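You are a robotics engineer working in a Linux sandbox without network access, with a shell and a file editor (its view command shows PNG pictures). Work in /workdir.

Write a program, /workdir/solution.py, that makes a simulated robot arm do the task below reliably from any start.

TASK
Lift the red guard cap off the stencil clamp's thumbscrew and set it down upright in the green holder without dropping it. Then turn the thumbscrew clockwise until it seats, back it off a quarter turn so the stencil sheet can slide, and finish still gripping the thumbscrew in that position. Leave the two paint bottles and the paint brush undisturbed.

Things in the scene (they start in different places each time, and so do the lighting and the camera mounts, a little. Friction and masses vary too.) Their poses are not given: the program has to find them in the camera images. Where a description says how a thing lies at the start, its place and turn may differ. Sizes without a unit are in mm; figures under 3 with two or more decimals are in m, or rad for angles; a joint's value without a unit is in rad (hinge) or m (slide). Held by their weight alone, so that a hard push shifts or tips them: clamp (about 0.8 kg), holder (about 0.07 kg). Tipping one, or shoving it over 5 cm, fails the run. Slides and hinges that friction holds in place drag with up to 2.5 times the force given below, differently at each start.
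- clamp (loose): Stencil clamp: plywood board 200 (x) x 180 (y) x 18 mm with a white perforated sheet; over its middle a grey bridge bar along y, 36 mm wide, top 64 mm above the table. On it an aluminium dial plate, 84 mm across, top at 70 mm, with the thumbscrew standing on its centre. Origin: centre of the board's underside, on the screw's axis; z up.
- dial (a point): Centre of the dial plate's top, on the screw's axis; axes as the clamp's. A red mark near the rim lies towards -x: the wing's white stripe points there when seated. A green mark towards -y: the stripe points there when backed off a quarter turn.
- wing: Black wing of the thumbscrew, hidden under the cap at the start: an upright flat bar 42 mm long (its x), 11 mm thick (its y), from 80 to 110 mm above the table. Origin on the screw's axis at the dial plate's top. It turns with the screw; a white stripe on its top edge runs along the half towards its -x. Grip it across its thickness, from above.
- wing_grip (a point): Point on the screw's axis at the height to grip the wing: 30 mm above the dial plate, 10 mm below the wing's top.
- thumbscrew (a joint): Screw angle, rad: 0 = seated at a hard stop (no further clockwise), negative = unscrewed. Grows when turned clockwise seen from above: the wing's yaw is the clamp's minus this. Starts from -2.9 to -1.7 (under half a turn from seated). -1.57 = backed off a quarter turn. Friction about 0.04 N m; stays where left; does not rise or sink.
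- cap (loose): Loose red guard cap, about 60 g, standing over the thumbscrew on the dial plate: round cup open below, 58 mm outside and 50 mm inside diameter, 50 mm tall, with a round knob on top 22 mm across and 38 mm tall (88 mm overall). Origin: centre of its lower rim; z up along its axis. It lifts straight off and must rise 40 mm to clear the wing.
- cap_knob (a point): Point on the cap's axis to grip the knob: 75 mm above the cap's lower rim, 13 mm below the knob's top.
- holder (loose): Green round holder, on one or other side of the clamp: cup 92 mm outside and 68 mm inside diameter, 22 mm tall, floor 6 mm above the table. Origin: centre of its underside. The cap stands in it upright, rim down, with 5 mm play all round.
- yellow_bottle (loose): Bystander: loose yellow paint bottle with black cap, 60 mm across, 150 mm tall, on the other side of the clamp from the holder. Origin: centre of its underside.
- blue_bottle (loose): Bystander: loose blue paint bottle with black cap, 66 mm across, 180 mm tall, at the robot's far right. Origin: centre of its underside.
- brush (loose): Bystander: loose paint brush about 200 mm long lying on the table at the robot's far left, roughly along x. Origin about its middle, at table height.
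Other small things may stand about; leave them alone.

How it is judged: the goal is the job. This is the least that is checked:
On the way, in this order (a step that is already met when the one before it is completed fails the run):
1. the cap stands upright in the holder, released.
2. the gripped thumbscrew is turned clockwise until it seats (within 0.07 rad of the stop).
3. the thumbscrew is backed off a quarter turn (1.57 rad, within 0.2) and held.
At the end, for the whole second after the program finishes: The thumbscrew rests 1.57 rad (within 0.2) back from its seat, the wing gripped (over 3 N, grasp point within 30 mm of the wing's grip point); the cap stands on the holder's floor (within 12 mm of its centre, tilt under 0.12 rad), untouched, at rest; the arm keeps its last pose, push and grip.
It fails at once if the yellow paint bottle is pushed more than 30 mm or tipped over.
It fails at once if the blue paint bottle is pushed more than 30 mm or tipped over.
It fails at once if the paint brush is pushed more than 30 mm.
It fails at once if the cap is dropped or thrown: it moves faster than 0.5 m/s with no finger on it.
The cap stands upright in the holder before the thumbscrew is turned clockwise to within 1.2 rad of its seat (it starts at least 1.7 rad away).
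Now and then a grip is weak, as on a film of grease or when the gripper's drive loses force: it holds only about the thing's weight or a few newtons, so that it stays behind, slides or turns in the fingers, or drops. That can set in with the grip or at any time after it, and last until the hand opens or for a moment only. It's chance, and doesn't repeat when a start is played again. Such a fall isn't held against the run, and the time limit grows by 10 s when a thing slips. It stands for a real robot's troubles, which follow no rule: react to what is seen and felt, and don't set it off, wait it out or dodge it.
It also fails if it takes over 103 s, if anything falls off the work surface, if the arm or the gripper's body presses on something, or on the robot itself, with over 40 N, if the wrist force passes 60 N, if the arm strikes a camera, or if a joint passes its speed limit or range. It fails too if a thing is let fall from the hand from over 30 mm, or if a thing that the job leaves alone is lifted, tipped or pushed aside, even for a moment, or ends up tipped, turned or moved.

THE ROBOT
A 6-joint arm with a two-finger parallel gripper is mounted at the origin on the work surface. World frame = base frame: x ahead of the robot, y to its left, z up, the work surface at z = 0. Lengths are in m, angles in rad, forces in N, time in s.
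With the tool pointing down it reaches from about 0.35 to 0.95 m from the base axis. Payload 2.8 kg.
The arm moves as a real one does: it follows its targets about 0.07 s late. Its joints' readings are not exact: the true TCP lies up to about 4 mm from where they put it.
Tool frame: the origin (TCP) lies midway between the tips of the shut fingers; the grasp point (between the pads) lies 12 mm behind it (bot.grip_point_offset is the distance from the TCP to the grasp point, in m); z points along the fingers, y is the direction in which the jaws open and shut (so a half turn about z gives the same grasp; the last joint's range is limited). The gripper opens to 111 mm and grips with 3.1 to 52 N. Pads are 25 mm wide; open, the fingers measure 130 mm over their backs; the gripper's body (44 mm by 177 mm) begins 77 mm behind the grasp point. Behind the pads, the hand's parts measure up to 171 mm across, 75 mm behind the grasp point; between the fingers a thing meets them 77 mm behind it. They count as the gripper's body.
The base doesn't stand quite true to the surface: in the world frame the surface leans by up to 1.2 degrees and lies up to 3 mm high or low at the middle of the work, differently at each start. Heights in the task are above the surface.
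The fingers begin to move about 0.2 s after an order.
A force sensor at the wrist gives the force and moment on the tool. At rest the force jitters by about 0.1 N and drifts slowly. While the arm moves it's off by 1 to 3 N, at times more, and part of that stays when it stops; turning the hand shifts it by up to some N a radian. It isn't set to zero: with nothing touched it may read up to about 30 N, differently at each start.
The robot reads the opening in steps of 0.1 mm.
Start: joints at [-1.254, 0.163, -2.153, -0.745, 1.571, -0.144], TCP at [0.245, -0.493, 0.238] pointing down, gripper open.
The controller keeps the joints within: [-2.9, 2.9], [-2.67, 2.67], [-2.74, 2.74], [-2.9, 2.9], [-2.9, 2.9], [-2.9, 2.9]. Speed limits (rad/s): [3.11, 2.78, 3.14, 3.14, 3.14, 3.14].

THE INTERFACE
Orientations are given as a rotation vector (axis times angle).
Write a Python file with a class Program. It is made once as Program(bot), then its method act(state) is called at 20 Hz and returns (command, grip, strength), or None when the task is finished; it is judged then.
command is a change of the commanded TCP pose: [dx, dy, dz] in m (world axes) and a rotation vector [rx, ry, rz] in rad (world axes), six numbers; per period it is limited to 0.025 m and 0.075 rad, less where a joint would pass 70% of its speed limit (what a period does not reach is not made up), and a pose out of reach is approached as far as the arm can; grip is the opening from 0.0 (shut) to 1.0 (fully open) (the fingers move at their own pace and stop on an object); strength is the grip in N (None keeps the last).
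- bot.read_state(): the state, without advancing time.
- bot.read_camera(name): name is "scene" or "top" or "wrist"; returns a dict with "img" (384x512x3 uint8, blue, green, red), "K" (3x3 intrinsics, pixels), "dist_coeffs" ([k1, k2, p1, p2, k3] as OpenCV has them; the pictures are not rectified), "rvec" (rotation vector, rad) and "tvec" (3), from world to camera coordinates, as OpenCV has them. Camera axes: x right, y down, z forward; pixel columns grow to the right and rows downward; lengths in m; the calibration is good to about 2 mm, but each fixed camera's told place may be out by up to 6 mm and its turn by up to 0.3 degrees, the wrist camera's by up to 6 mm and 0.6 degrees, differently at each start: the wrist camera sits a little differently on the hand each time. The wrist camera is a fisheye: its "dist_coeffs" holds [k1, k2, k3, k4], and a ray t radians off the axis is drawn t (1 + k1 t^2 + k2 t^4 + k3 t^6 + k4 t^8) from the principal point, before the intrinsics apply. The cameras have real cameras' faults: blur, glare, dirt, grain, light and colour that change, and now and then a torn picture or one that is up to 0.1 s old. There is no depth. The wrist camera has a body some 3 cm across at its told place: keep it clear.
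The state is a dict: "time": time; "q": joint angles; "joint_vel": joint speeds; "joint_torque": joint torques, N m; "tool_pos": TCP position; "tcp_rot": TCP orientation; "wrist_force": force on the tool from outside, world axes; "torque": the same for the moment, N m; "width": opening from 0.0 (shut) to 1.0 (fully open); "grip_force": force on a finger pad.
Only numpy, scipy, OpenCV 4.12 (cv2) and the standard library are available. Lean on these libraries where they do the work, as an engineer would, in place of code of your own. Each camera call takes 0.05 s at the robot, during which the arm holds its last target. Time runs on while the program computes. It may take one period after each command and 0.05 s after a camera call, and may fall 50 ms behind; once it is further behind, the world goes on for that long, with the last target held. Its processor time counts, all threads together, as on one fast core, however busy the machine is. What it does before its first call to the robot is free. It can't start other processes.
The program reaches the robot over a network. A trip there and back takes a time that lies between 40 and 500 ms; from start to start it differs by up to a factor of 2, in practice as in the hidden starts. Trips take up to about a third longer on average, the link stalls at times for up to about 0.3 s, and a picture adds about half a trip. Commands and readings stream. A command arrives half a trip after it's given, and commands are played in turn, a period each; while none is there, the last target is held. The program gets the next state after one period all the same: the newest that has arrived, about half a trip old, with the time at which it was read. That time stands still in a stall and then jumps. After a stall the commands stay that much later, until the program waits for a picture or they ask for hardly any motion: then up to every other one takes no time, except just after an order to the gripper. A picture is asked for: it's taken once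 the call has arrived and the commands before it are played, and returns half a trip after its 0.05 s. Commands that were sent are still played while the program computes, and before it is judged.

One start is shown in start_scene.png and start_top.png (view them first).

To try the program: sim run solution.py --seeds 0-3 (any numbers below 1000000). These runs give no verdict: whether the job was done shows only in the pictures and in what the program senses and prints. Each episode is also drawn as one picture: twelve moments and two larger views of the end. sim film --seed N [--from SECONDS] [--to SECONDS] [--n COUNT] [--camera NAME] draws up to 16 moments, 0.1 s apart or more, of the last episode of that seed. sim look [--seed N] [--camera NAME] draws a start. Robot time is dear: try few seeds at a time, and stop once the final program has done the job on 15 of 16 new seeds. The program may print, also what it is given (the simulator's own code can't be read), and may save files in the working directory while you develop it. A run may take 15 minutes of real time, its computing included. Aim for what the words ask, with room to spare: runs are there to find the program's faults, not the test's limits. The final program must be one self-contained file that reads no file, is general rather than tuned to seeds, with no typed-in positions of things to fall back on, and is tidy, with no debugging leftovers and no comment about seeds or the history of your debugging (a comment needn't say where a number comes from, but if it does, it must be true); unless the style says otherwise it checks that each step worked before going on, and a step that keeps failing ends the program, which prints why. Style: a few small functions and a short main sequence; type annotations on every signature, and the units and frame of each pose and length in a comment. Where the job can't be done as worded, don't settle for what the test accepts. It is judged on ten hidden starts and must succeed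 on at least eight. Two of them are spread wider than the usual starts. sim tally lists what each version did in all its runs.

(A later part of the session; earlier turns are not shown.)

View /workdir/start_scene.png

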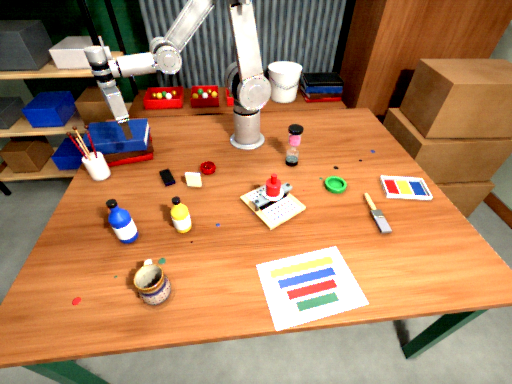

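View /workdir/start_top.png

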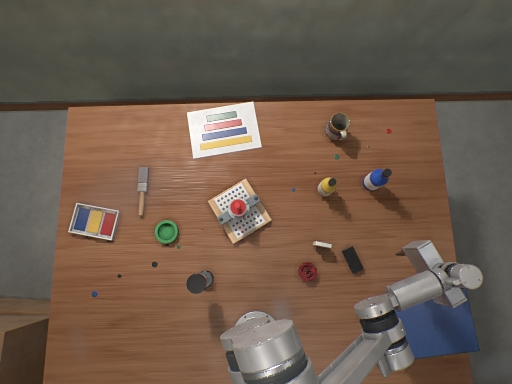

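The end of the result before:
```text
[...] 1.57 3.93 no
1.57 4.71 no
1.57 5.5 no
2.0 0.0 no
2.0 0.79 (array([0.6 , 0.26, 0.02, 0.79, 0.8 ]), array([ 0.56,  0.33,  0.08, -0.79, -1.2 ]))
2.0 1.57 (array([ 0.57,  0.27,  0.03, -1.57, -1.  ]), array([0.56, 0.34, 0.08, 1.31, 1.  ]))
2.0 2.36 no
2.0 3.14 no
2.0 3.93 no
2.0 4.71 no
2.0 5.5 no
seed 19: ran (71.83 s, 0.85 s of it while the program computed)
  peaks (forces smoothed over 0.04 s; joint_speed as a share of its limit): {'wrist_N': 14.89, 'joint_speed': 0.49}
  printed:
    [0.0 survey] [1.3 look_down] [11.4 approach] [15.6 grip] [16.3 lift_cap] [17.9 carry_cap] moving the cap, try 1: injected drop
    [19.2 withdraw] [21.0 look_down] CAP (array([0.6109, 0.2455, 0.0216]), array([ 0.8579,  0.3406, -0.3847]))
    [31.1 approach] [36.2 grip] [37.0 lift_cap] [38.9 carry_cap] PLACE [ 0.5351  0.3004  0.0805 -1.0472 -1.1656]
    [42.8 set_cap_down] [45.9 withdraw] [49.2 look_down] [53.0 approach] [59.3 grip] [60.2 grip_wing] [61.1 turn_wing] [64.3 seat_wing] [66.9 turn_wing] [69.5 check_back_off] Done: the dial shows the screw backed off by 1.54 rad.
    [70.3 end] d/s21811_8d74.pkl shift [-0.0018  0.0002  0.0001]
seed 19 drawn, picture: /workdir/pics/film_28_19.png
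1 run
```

```bash
cd /workdir; awk 'length>120' solution.py; md5sum solution.py; sim run solution.py --seeds 100-107
```

```text
a8bf6ea4d85607e925f3e45047581ba3  solution.py
seed 100: ran (47.4 s, 0.42 s of it while the program computed)
  peaks (forces smoothed over 0.04 s; joint_speed as a share of its limit): {'wrist_N': 19.89, 'joint_speed': 0.45}
  printed:
    Done: the dial shows the screw backed off by 1.55 rad.
seed 101: ran (46.66 s, 0.38 s of it while the program computed)
  peaks (forces smoothed over 0.04 s; joint_speed as a share of its limit): {'wrist_N': 20.65, 'joint_speed': 0.45}
  printed:
    Done: the dial shows the screw backed off by 1.53 rad.
seed 102: ran (46.04 s, 0.41 s of it while the program computed)
  peaks (forces smoothed over 0.04 s; joint_speed as a share of its limit): {'wrist_N': 19.88, 'joint_speed': 0.46}
  printed:
    Done: the dial shows the screw backed off by 1.52 rad.
seed 103: ran (48.88 s, 0.39 s of it while the program computed)
  peaks (forces smoothed over 0.04 s; joint_speed as a share of its limit): {'wrist_N': 23.27, 'joint_speed': 0.44}
  printed:
    Done: the dial shows the screw backed off by 1.56 rad.
seed 104: ran (43.66 s, 0.3 s of it while the program computed)
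  peaks (forces smoothed over 0.04 s; joint_speed as a share of its limit): {'wrist_N': 18.57, 'joint_speed': 0.45}
  printed:
    Done: the dial shows the screw backed off by 1.54 rad.
seed 105: ran (54.23 s, 0.35 s of it while the program computed)
  peaks (forces smoothed over 0.04 s; joint_speed as a share of its limit): {'wrist_N': 21.11, 'joint_speed': 0.46}
  printed:
    Done: the dial shows the screw backed off by 1.54 rad.
seed 106: ran (62.66 s, 0.51 s of it while the program computed)
  peaks (forces smoothed over 0.04 s; joint_speed as a share of its limit): {'wrist_N': 20.8, 'joint_speed': 0.45}
  printed:
    setting the screw, try 1: the wrist needs a fresh grip to reach the seat
    Done: the dial shows the screw backed off by 1.54 rad.
seed 107: ran (46.78 s, 0.33 s of it while the program computed)
  peaks (forces smoothed over 0.04 s; joint_speed as a share of its limit): {'wrist_N': 21.92, 'joint_speed': 0.46}
  printed:
    Done: the dial shows the screw backed off by 1.54 rad.
seed 100 drawn, picture: /workdir/pics/film_36_100.png
seed 101 drawn, picture: /workdir/pics/film_36_101.png
seed 102 drawn, picture: /workdir/pics/film_36_102.png
seed 103 drawn, picture: /workdir/pics/film_36_103.png
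seed 104 drawn, picture: /workdir/pics/film_36_104.png
seed 105 drawn, picture: /workdir/pics/film_36_105.png
seed 106 drawn, picture: /workdir/pics/film_36_106.png
seed 107 drawn, picture: /workdir/pics/film_36_107.png
8 run
```

```bash
cd /workdir; cat > ends.py <<'E'
import sys,cv2,glob,numpy as np
ims=[]
for s in range(int(sys.argv[1]),int(sys.argv[2])+1):
    im=cv2.imread(sorted(glob.glob(f'pics/film_*_{s}.png'))[-1])
    a=np.hstack([im[0:225,0:300],im[450:675,900:1200]]); a=cv2.resize(a,(900,338))
    b=np.hstack([im[760:1060,150:500],cv2.resize(im[780:1000,690:1093],(550,300))])
    o=np.vstack([a[60:290],b]); cv2.putText(o,str(s),(5,25),0,.9,(0,255,255),2); ims.append(o)
cv2.imwrite('m.png',np.vstack([np.hstack(ims[i:i+2]) for i in range(0,len(ims),2)]))
E
python3 ends.py 100 107
```

View /workdir/m.png

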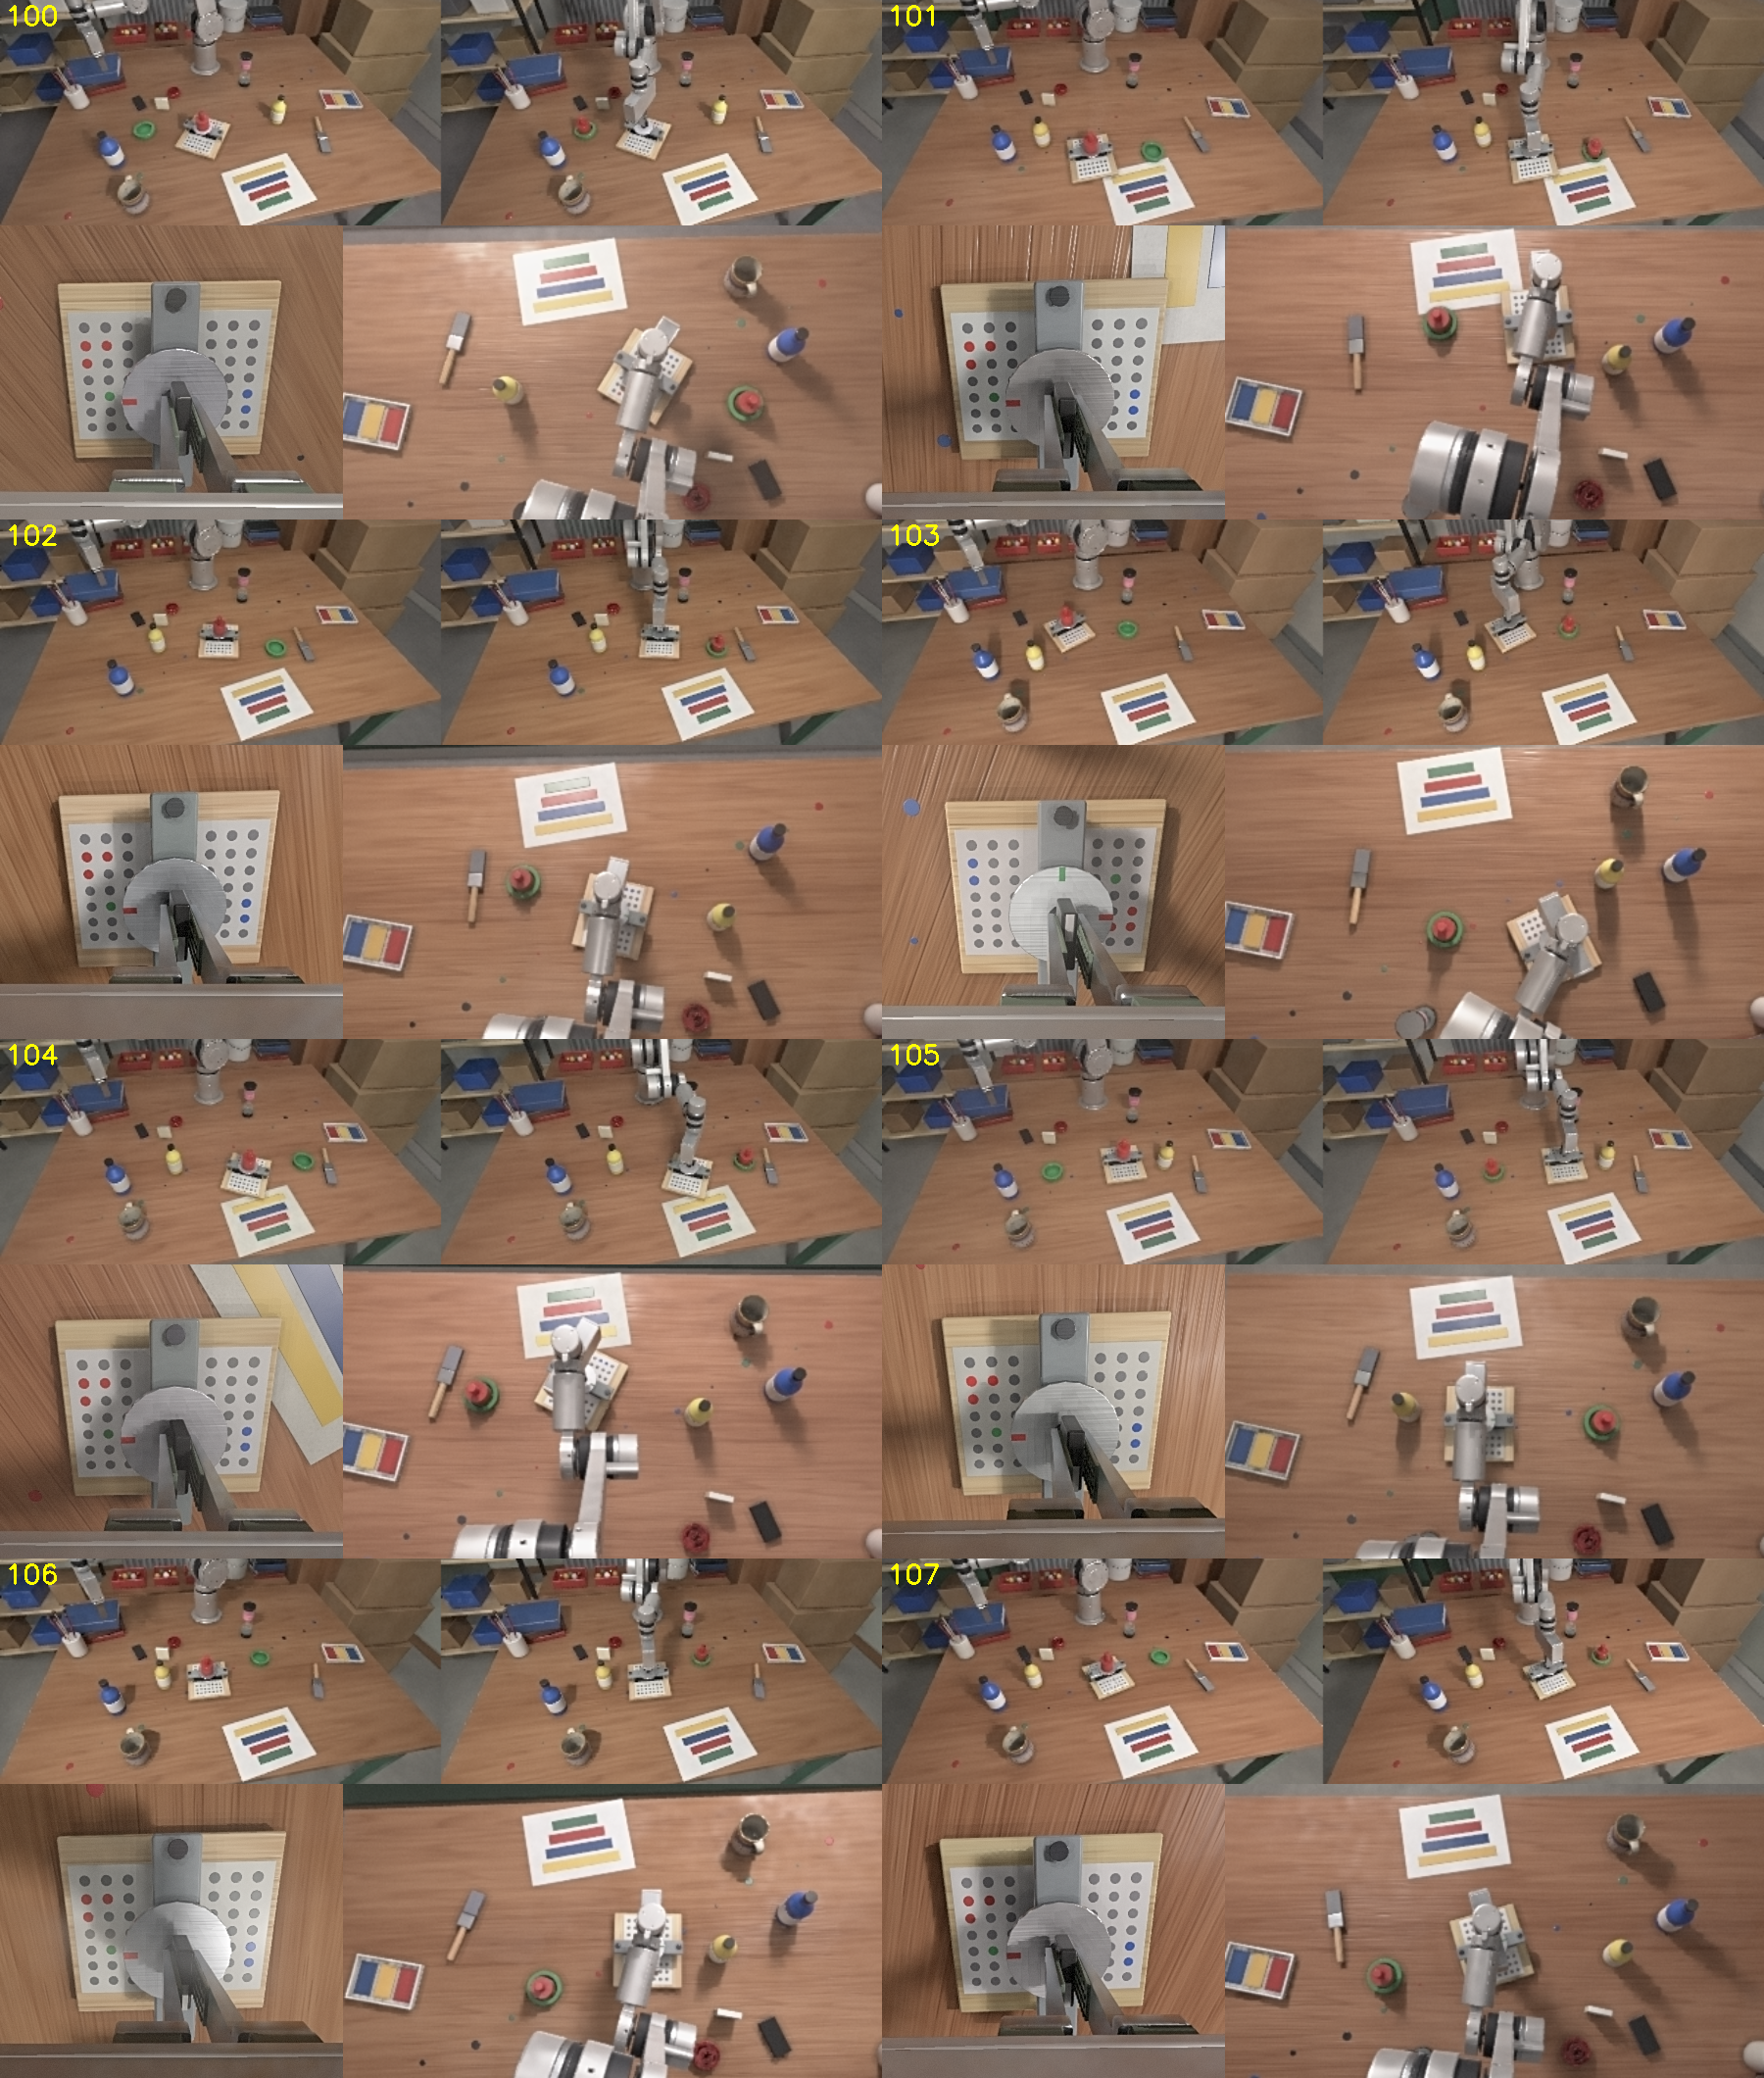

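```bash
cd /workdir; sim run solution.py --seeds 108-115; python3 ends.py 108 115
```

View /workdir/m.png

```text
seed 108: ran (45.8 s, 0.4 s of it while the program computed)
  peaks (forces smoothed over 0.04 s; joint_speed as a share of its limit): {'wrist_N': 19.2, 'joint_speed': 0.45}
  printed:
    Done: the dial shows the screw backed off by 1.55 rad.
seed 109: ran (49.57 s, 0.43 s of it while the program computed)
  peaks (forces smoothed over 0.04 s; joint_speed as a share of its limit): {'wrist_N': 19.55, 'joint_speed': 0.45}
  printed:
    Done: the dial shows the screw backed off by 1.55 rad.
seed 110: ran (48.73 s, 0.38 s of it while the program computed)
  peaks (forces smoothed over 0.04 s; joint_speed as a share of its limit): {'wrist_N': 20.95, 'joint_speed': 0.45}
  printed:
    Done: the dial shows the screw backed off by 1.55 rad.
seed 111: ran (48.7 s, 0.38 s of it while the program computed)
  peaks (forces smoothed over 0.04 s; joint_speed as a share of its limit): {'wrist_N': 19.63, 'joint_speed': 0.47}
  printed:
    Done: the dial shows the screw backed off by 1.53 rad.
seed 112: ran (60.68 s, 0.33 s of it while the program computed)
  peaks (forces smoothed over 0.04 s; joint_speed as a share of its limit): {'wrist_N': 21.23, 'joint_speed': 0.47}
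  printed:
    moving the cap, try 1: the grip on the cap went weak
    Done: the dial shows the screw backed off by 1.53 rad.
seed 113: ran (45.62 s, 0.33 s of it while the program computed)
  peaks (forces smoothed over 0.04 s; joint_speed as a share of its limit): {'wrist_N': 18.95, 'joint_speed': 0.46}
  printed:
    Done: the dial shows the screw backed off by 1.57 rad.
seed 114: ran (61.43 s, 0.45 s of it while the program computed)
  peaks (forces smoothed over 0.04 s; joint_speed as a share of its limit): {'wrist_N': 20.95, 'joint_speed': 0.48}
  printed:
    setting the screw, try 1: the wrist needs a fresh grip to reach the seat
    Done: the dial shows the screw backed off by 1.53 rad.
seed 115: ran (48.32 s, 0.37 s of it while the program computed)
  peaks (forces smoothed over 0.04 s; joint_speed as a share of its limit): {'wrist_N': 21.15, 'joint_speed': 0.48}
  printed:
    Done: the dial shows the screw backed off by 1.54 rad.
seed 108 drawn, picture: /workdir/pics/film_44_108.png
seed 109 drawn, picture: /workdir/pics/film_44_109.png
seed 110 drawn, picture: /workdir/pics/film_44_110.png
seed 111 drawn, picture: /workdir/pics/film_44_111.png
seed 112 drawn, picture: /workdir/pics/film_44_112.png
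seed 113 drawn, picture: /workdir/pics/film_44_113.png
seed 114 drawn, picture: /workdir/pics/film_44_114.png
seed 115 drawn, picture: /workdir/pics/film_44_115.png
8 run
```

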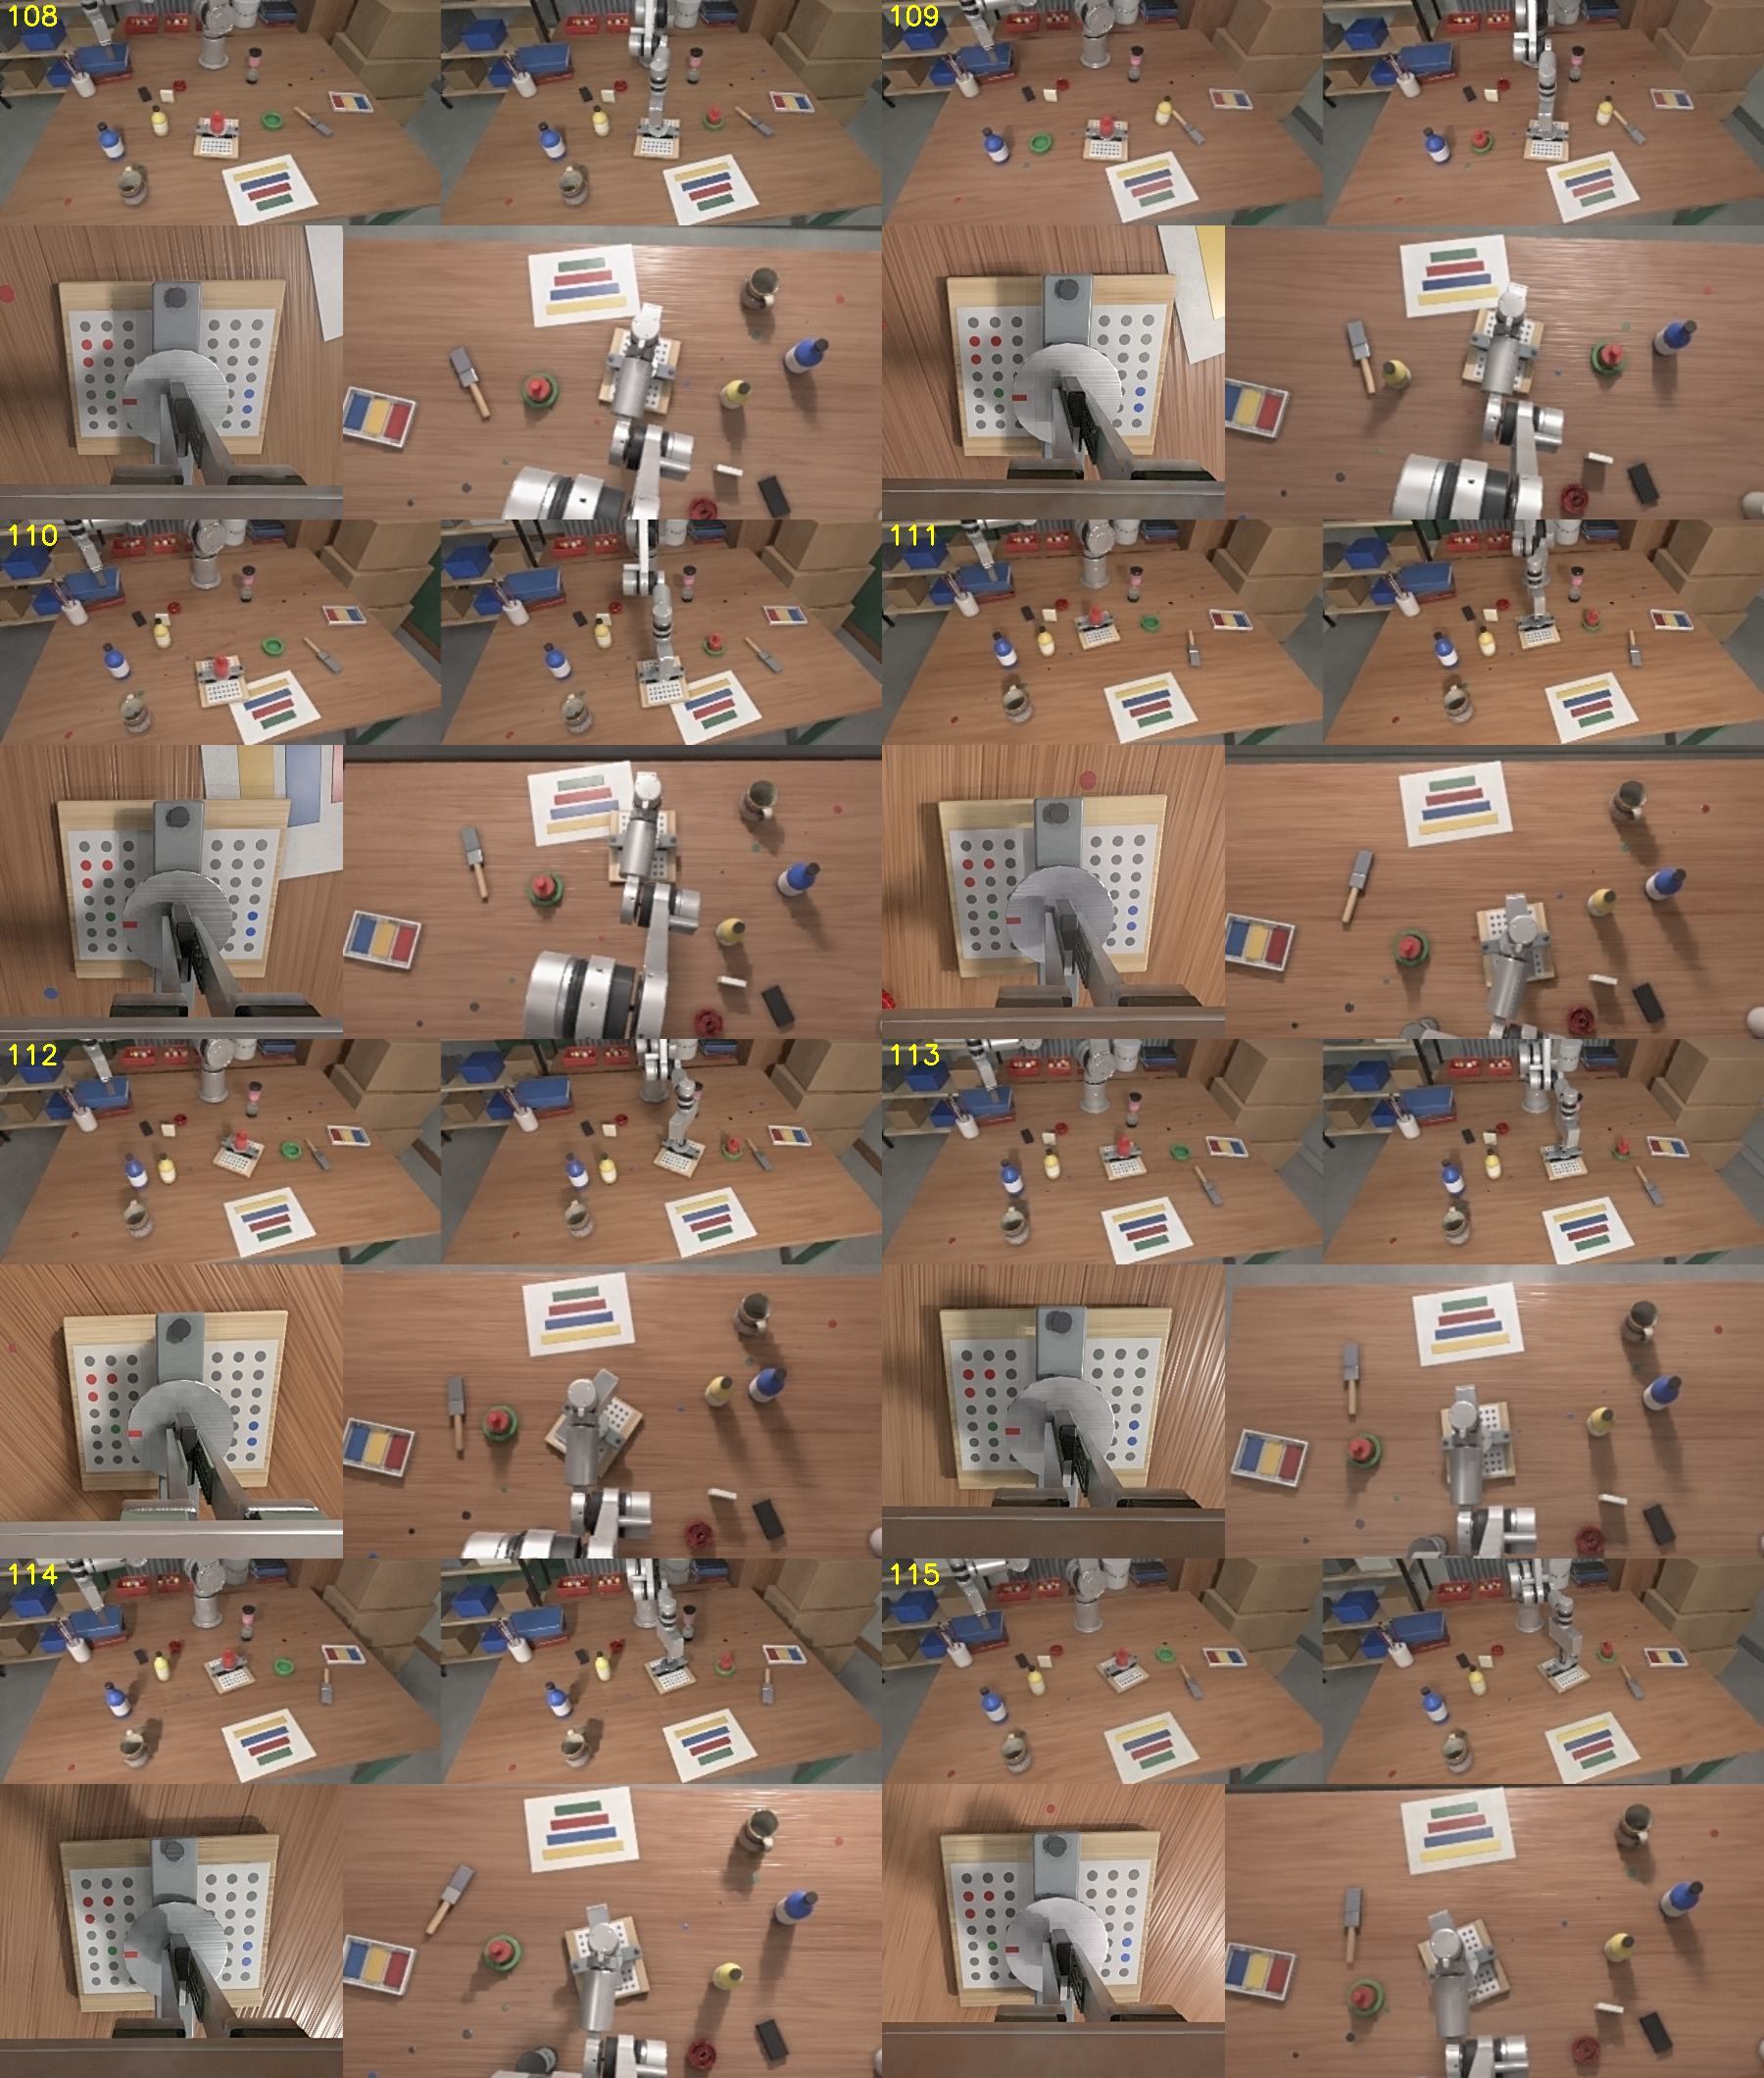

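```bash
cd /workdir; md5sum solution.py; sim tally; wc -l solution.py; grep -n -i -E "seed|debug|open\(|pickle" solution.py; mkdir -p scratch; mv d dev.py fault.py probe*.py t[0-9]*.py td.py lg*.py pk.py show.py ends.py m.png m2.png scratch/; rm -rf __pycache__; ls
```

```text
a8bf6ea4d85607e925f3e45047581ba3  solution.py
version 1, probe0.py: 1 runs, on seeds 1; peak wrist force 2 N, highest fall 0 mm, largest shift of a thing to be left alone 0 mm
version 2, probe1.py: 2 runs, on seeds 2-3; peak wrist force 2 N, highest fall 0 mm, largest shift of a thing to be left alone 0 mm
version 3, probe2.py: 2 runs, on seeds 4,6; peak wrist force 25 N, highest fall 0 mm, largest shift of a thing to be left alone 0 mm
version 4, dev.py: 2 runs, on seeds 2-3; peak wrist force 21 N, highest fall 0 mm, largest shift of a thing to be left alone 0 mm
version 5, dev.py: 13 runs, on seeds 2-3,10-17; peak wrist force 38 N, highest fall 0 mm, largest shift of a thing to be left alone 0 mm
version 6, fault.py: 1 runs, on seeds 3; peak wrist force 5 N, highest fall 101 mm, largest shift of a thing to be left alone 18 mm
version 7, fault.py: 3 runs, on seeds 14-16; peak wrist force 32 N, highest fall 68 mm, largest shift of a thing to be left alone 0 mm
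version 8, fault.py: 4 runs, on seeds 17-19; peak wrist force 21 N, highest fall 71 mm, largest shift of a thing to be left alone 1 mm
version 9, solution.py as it stands: 16 runs, on seeds 100-115; peak wrist force 23 N, highest fall 0 mm, largest shift of a thing to be left alone 0 mm
678 solution.py
pics
scratch
solution.py
start_scene.png
start_top.png
```

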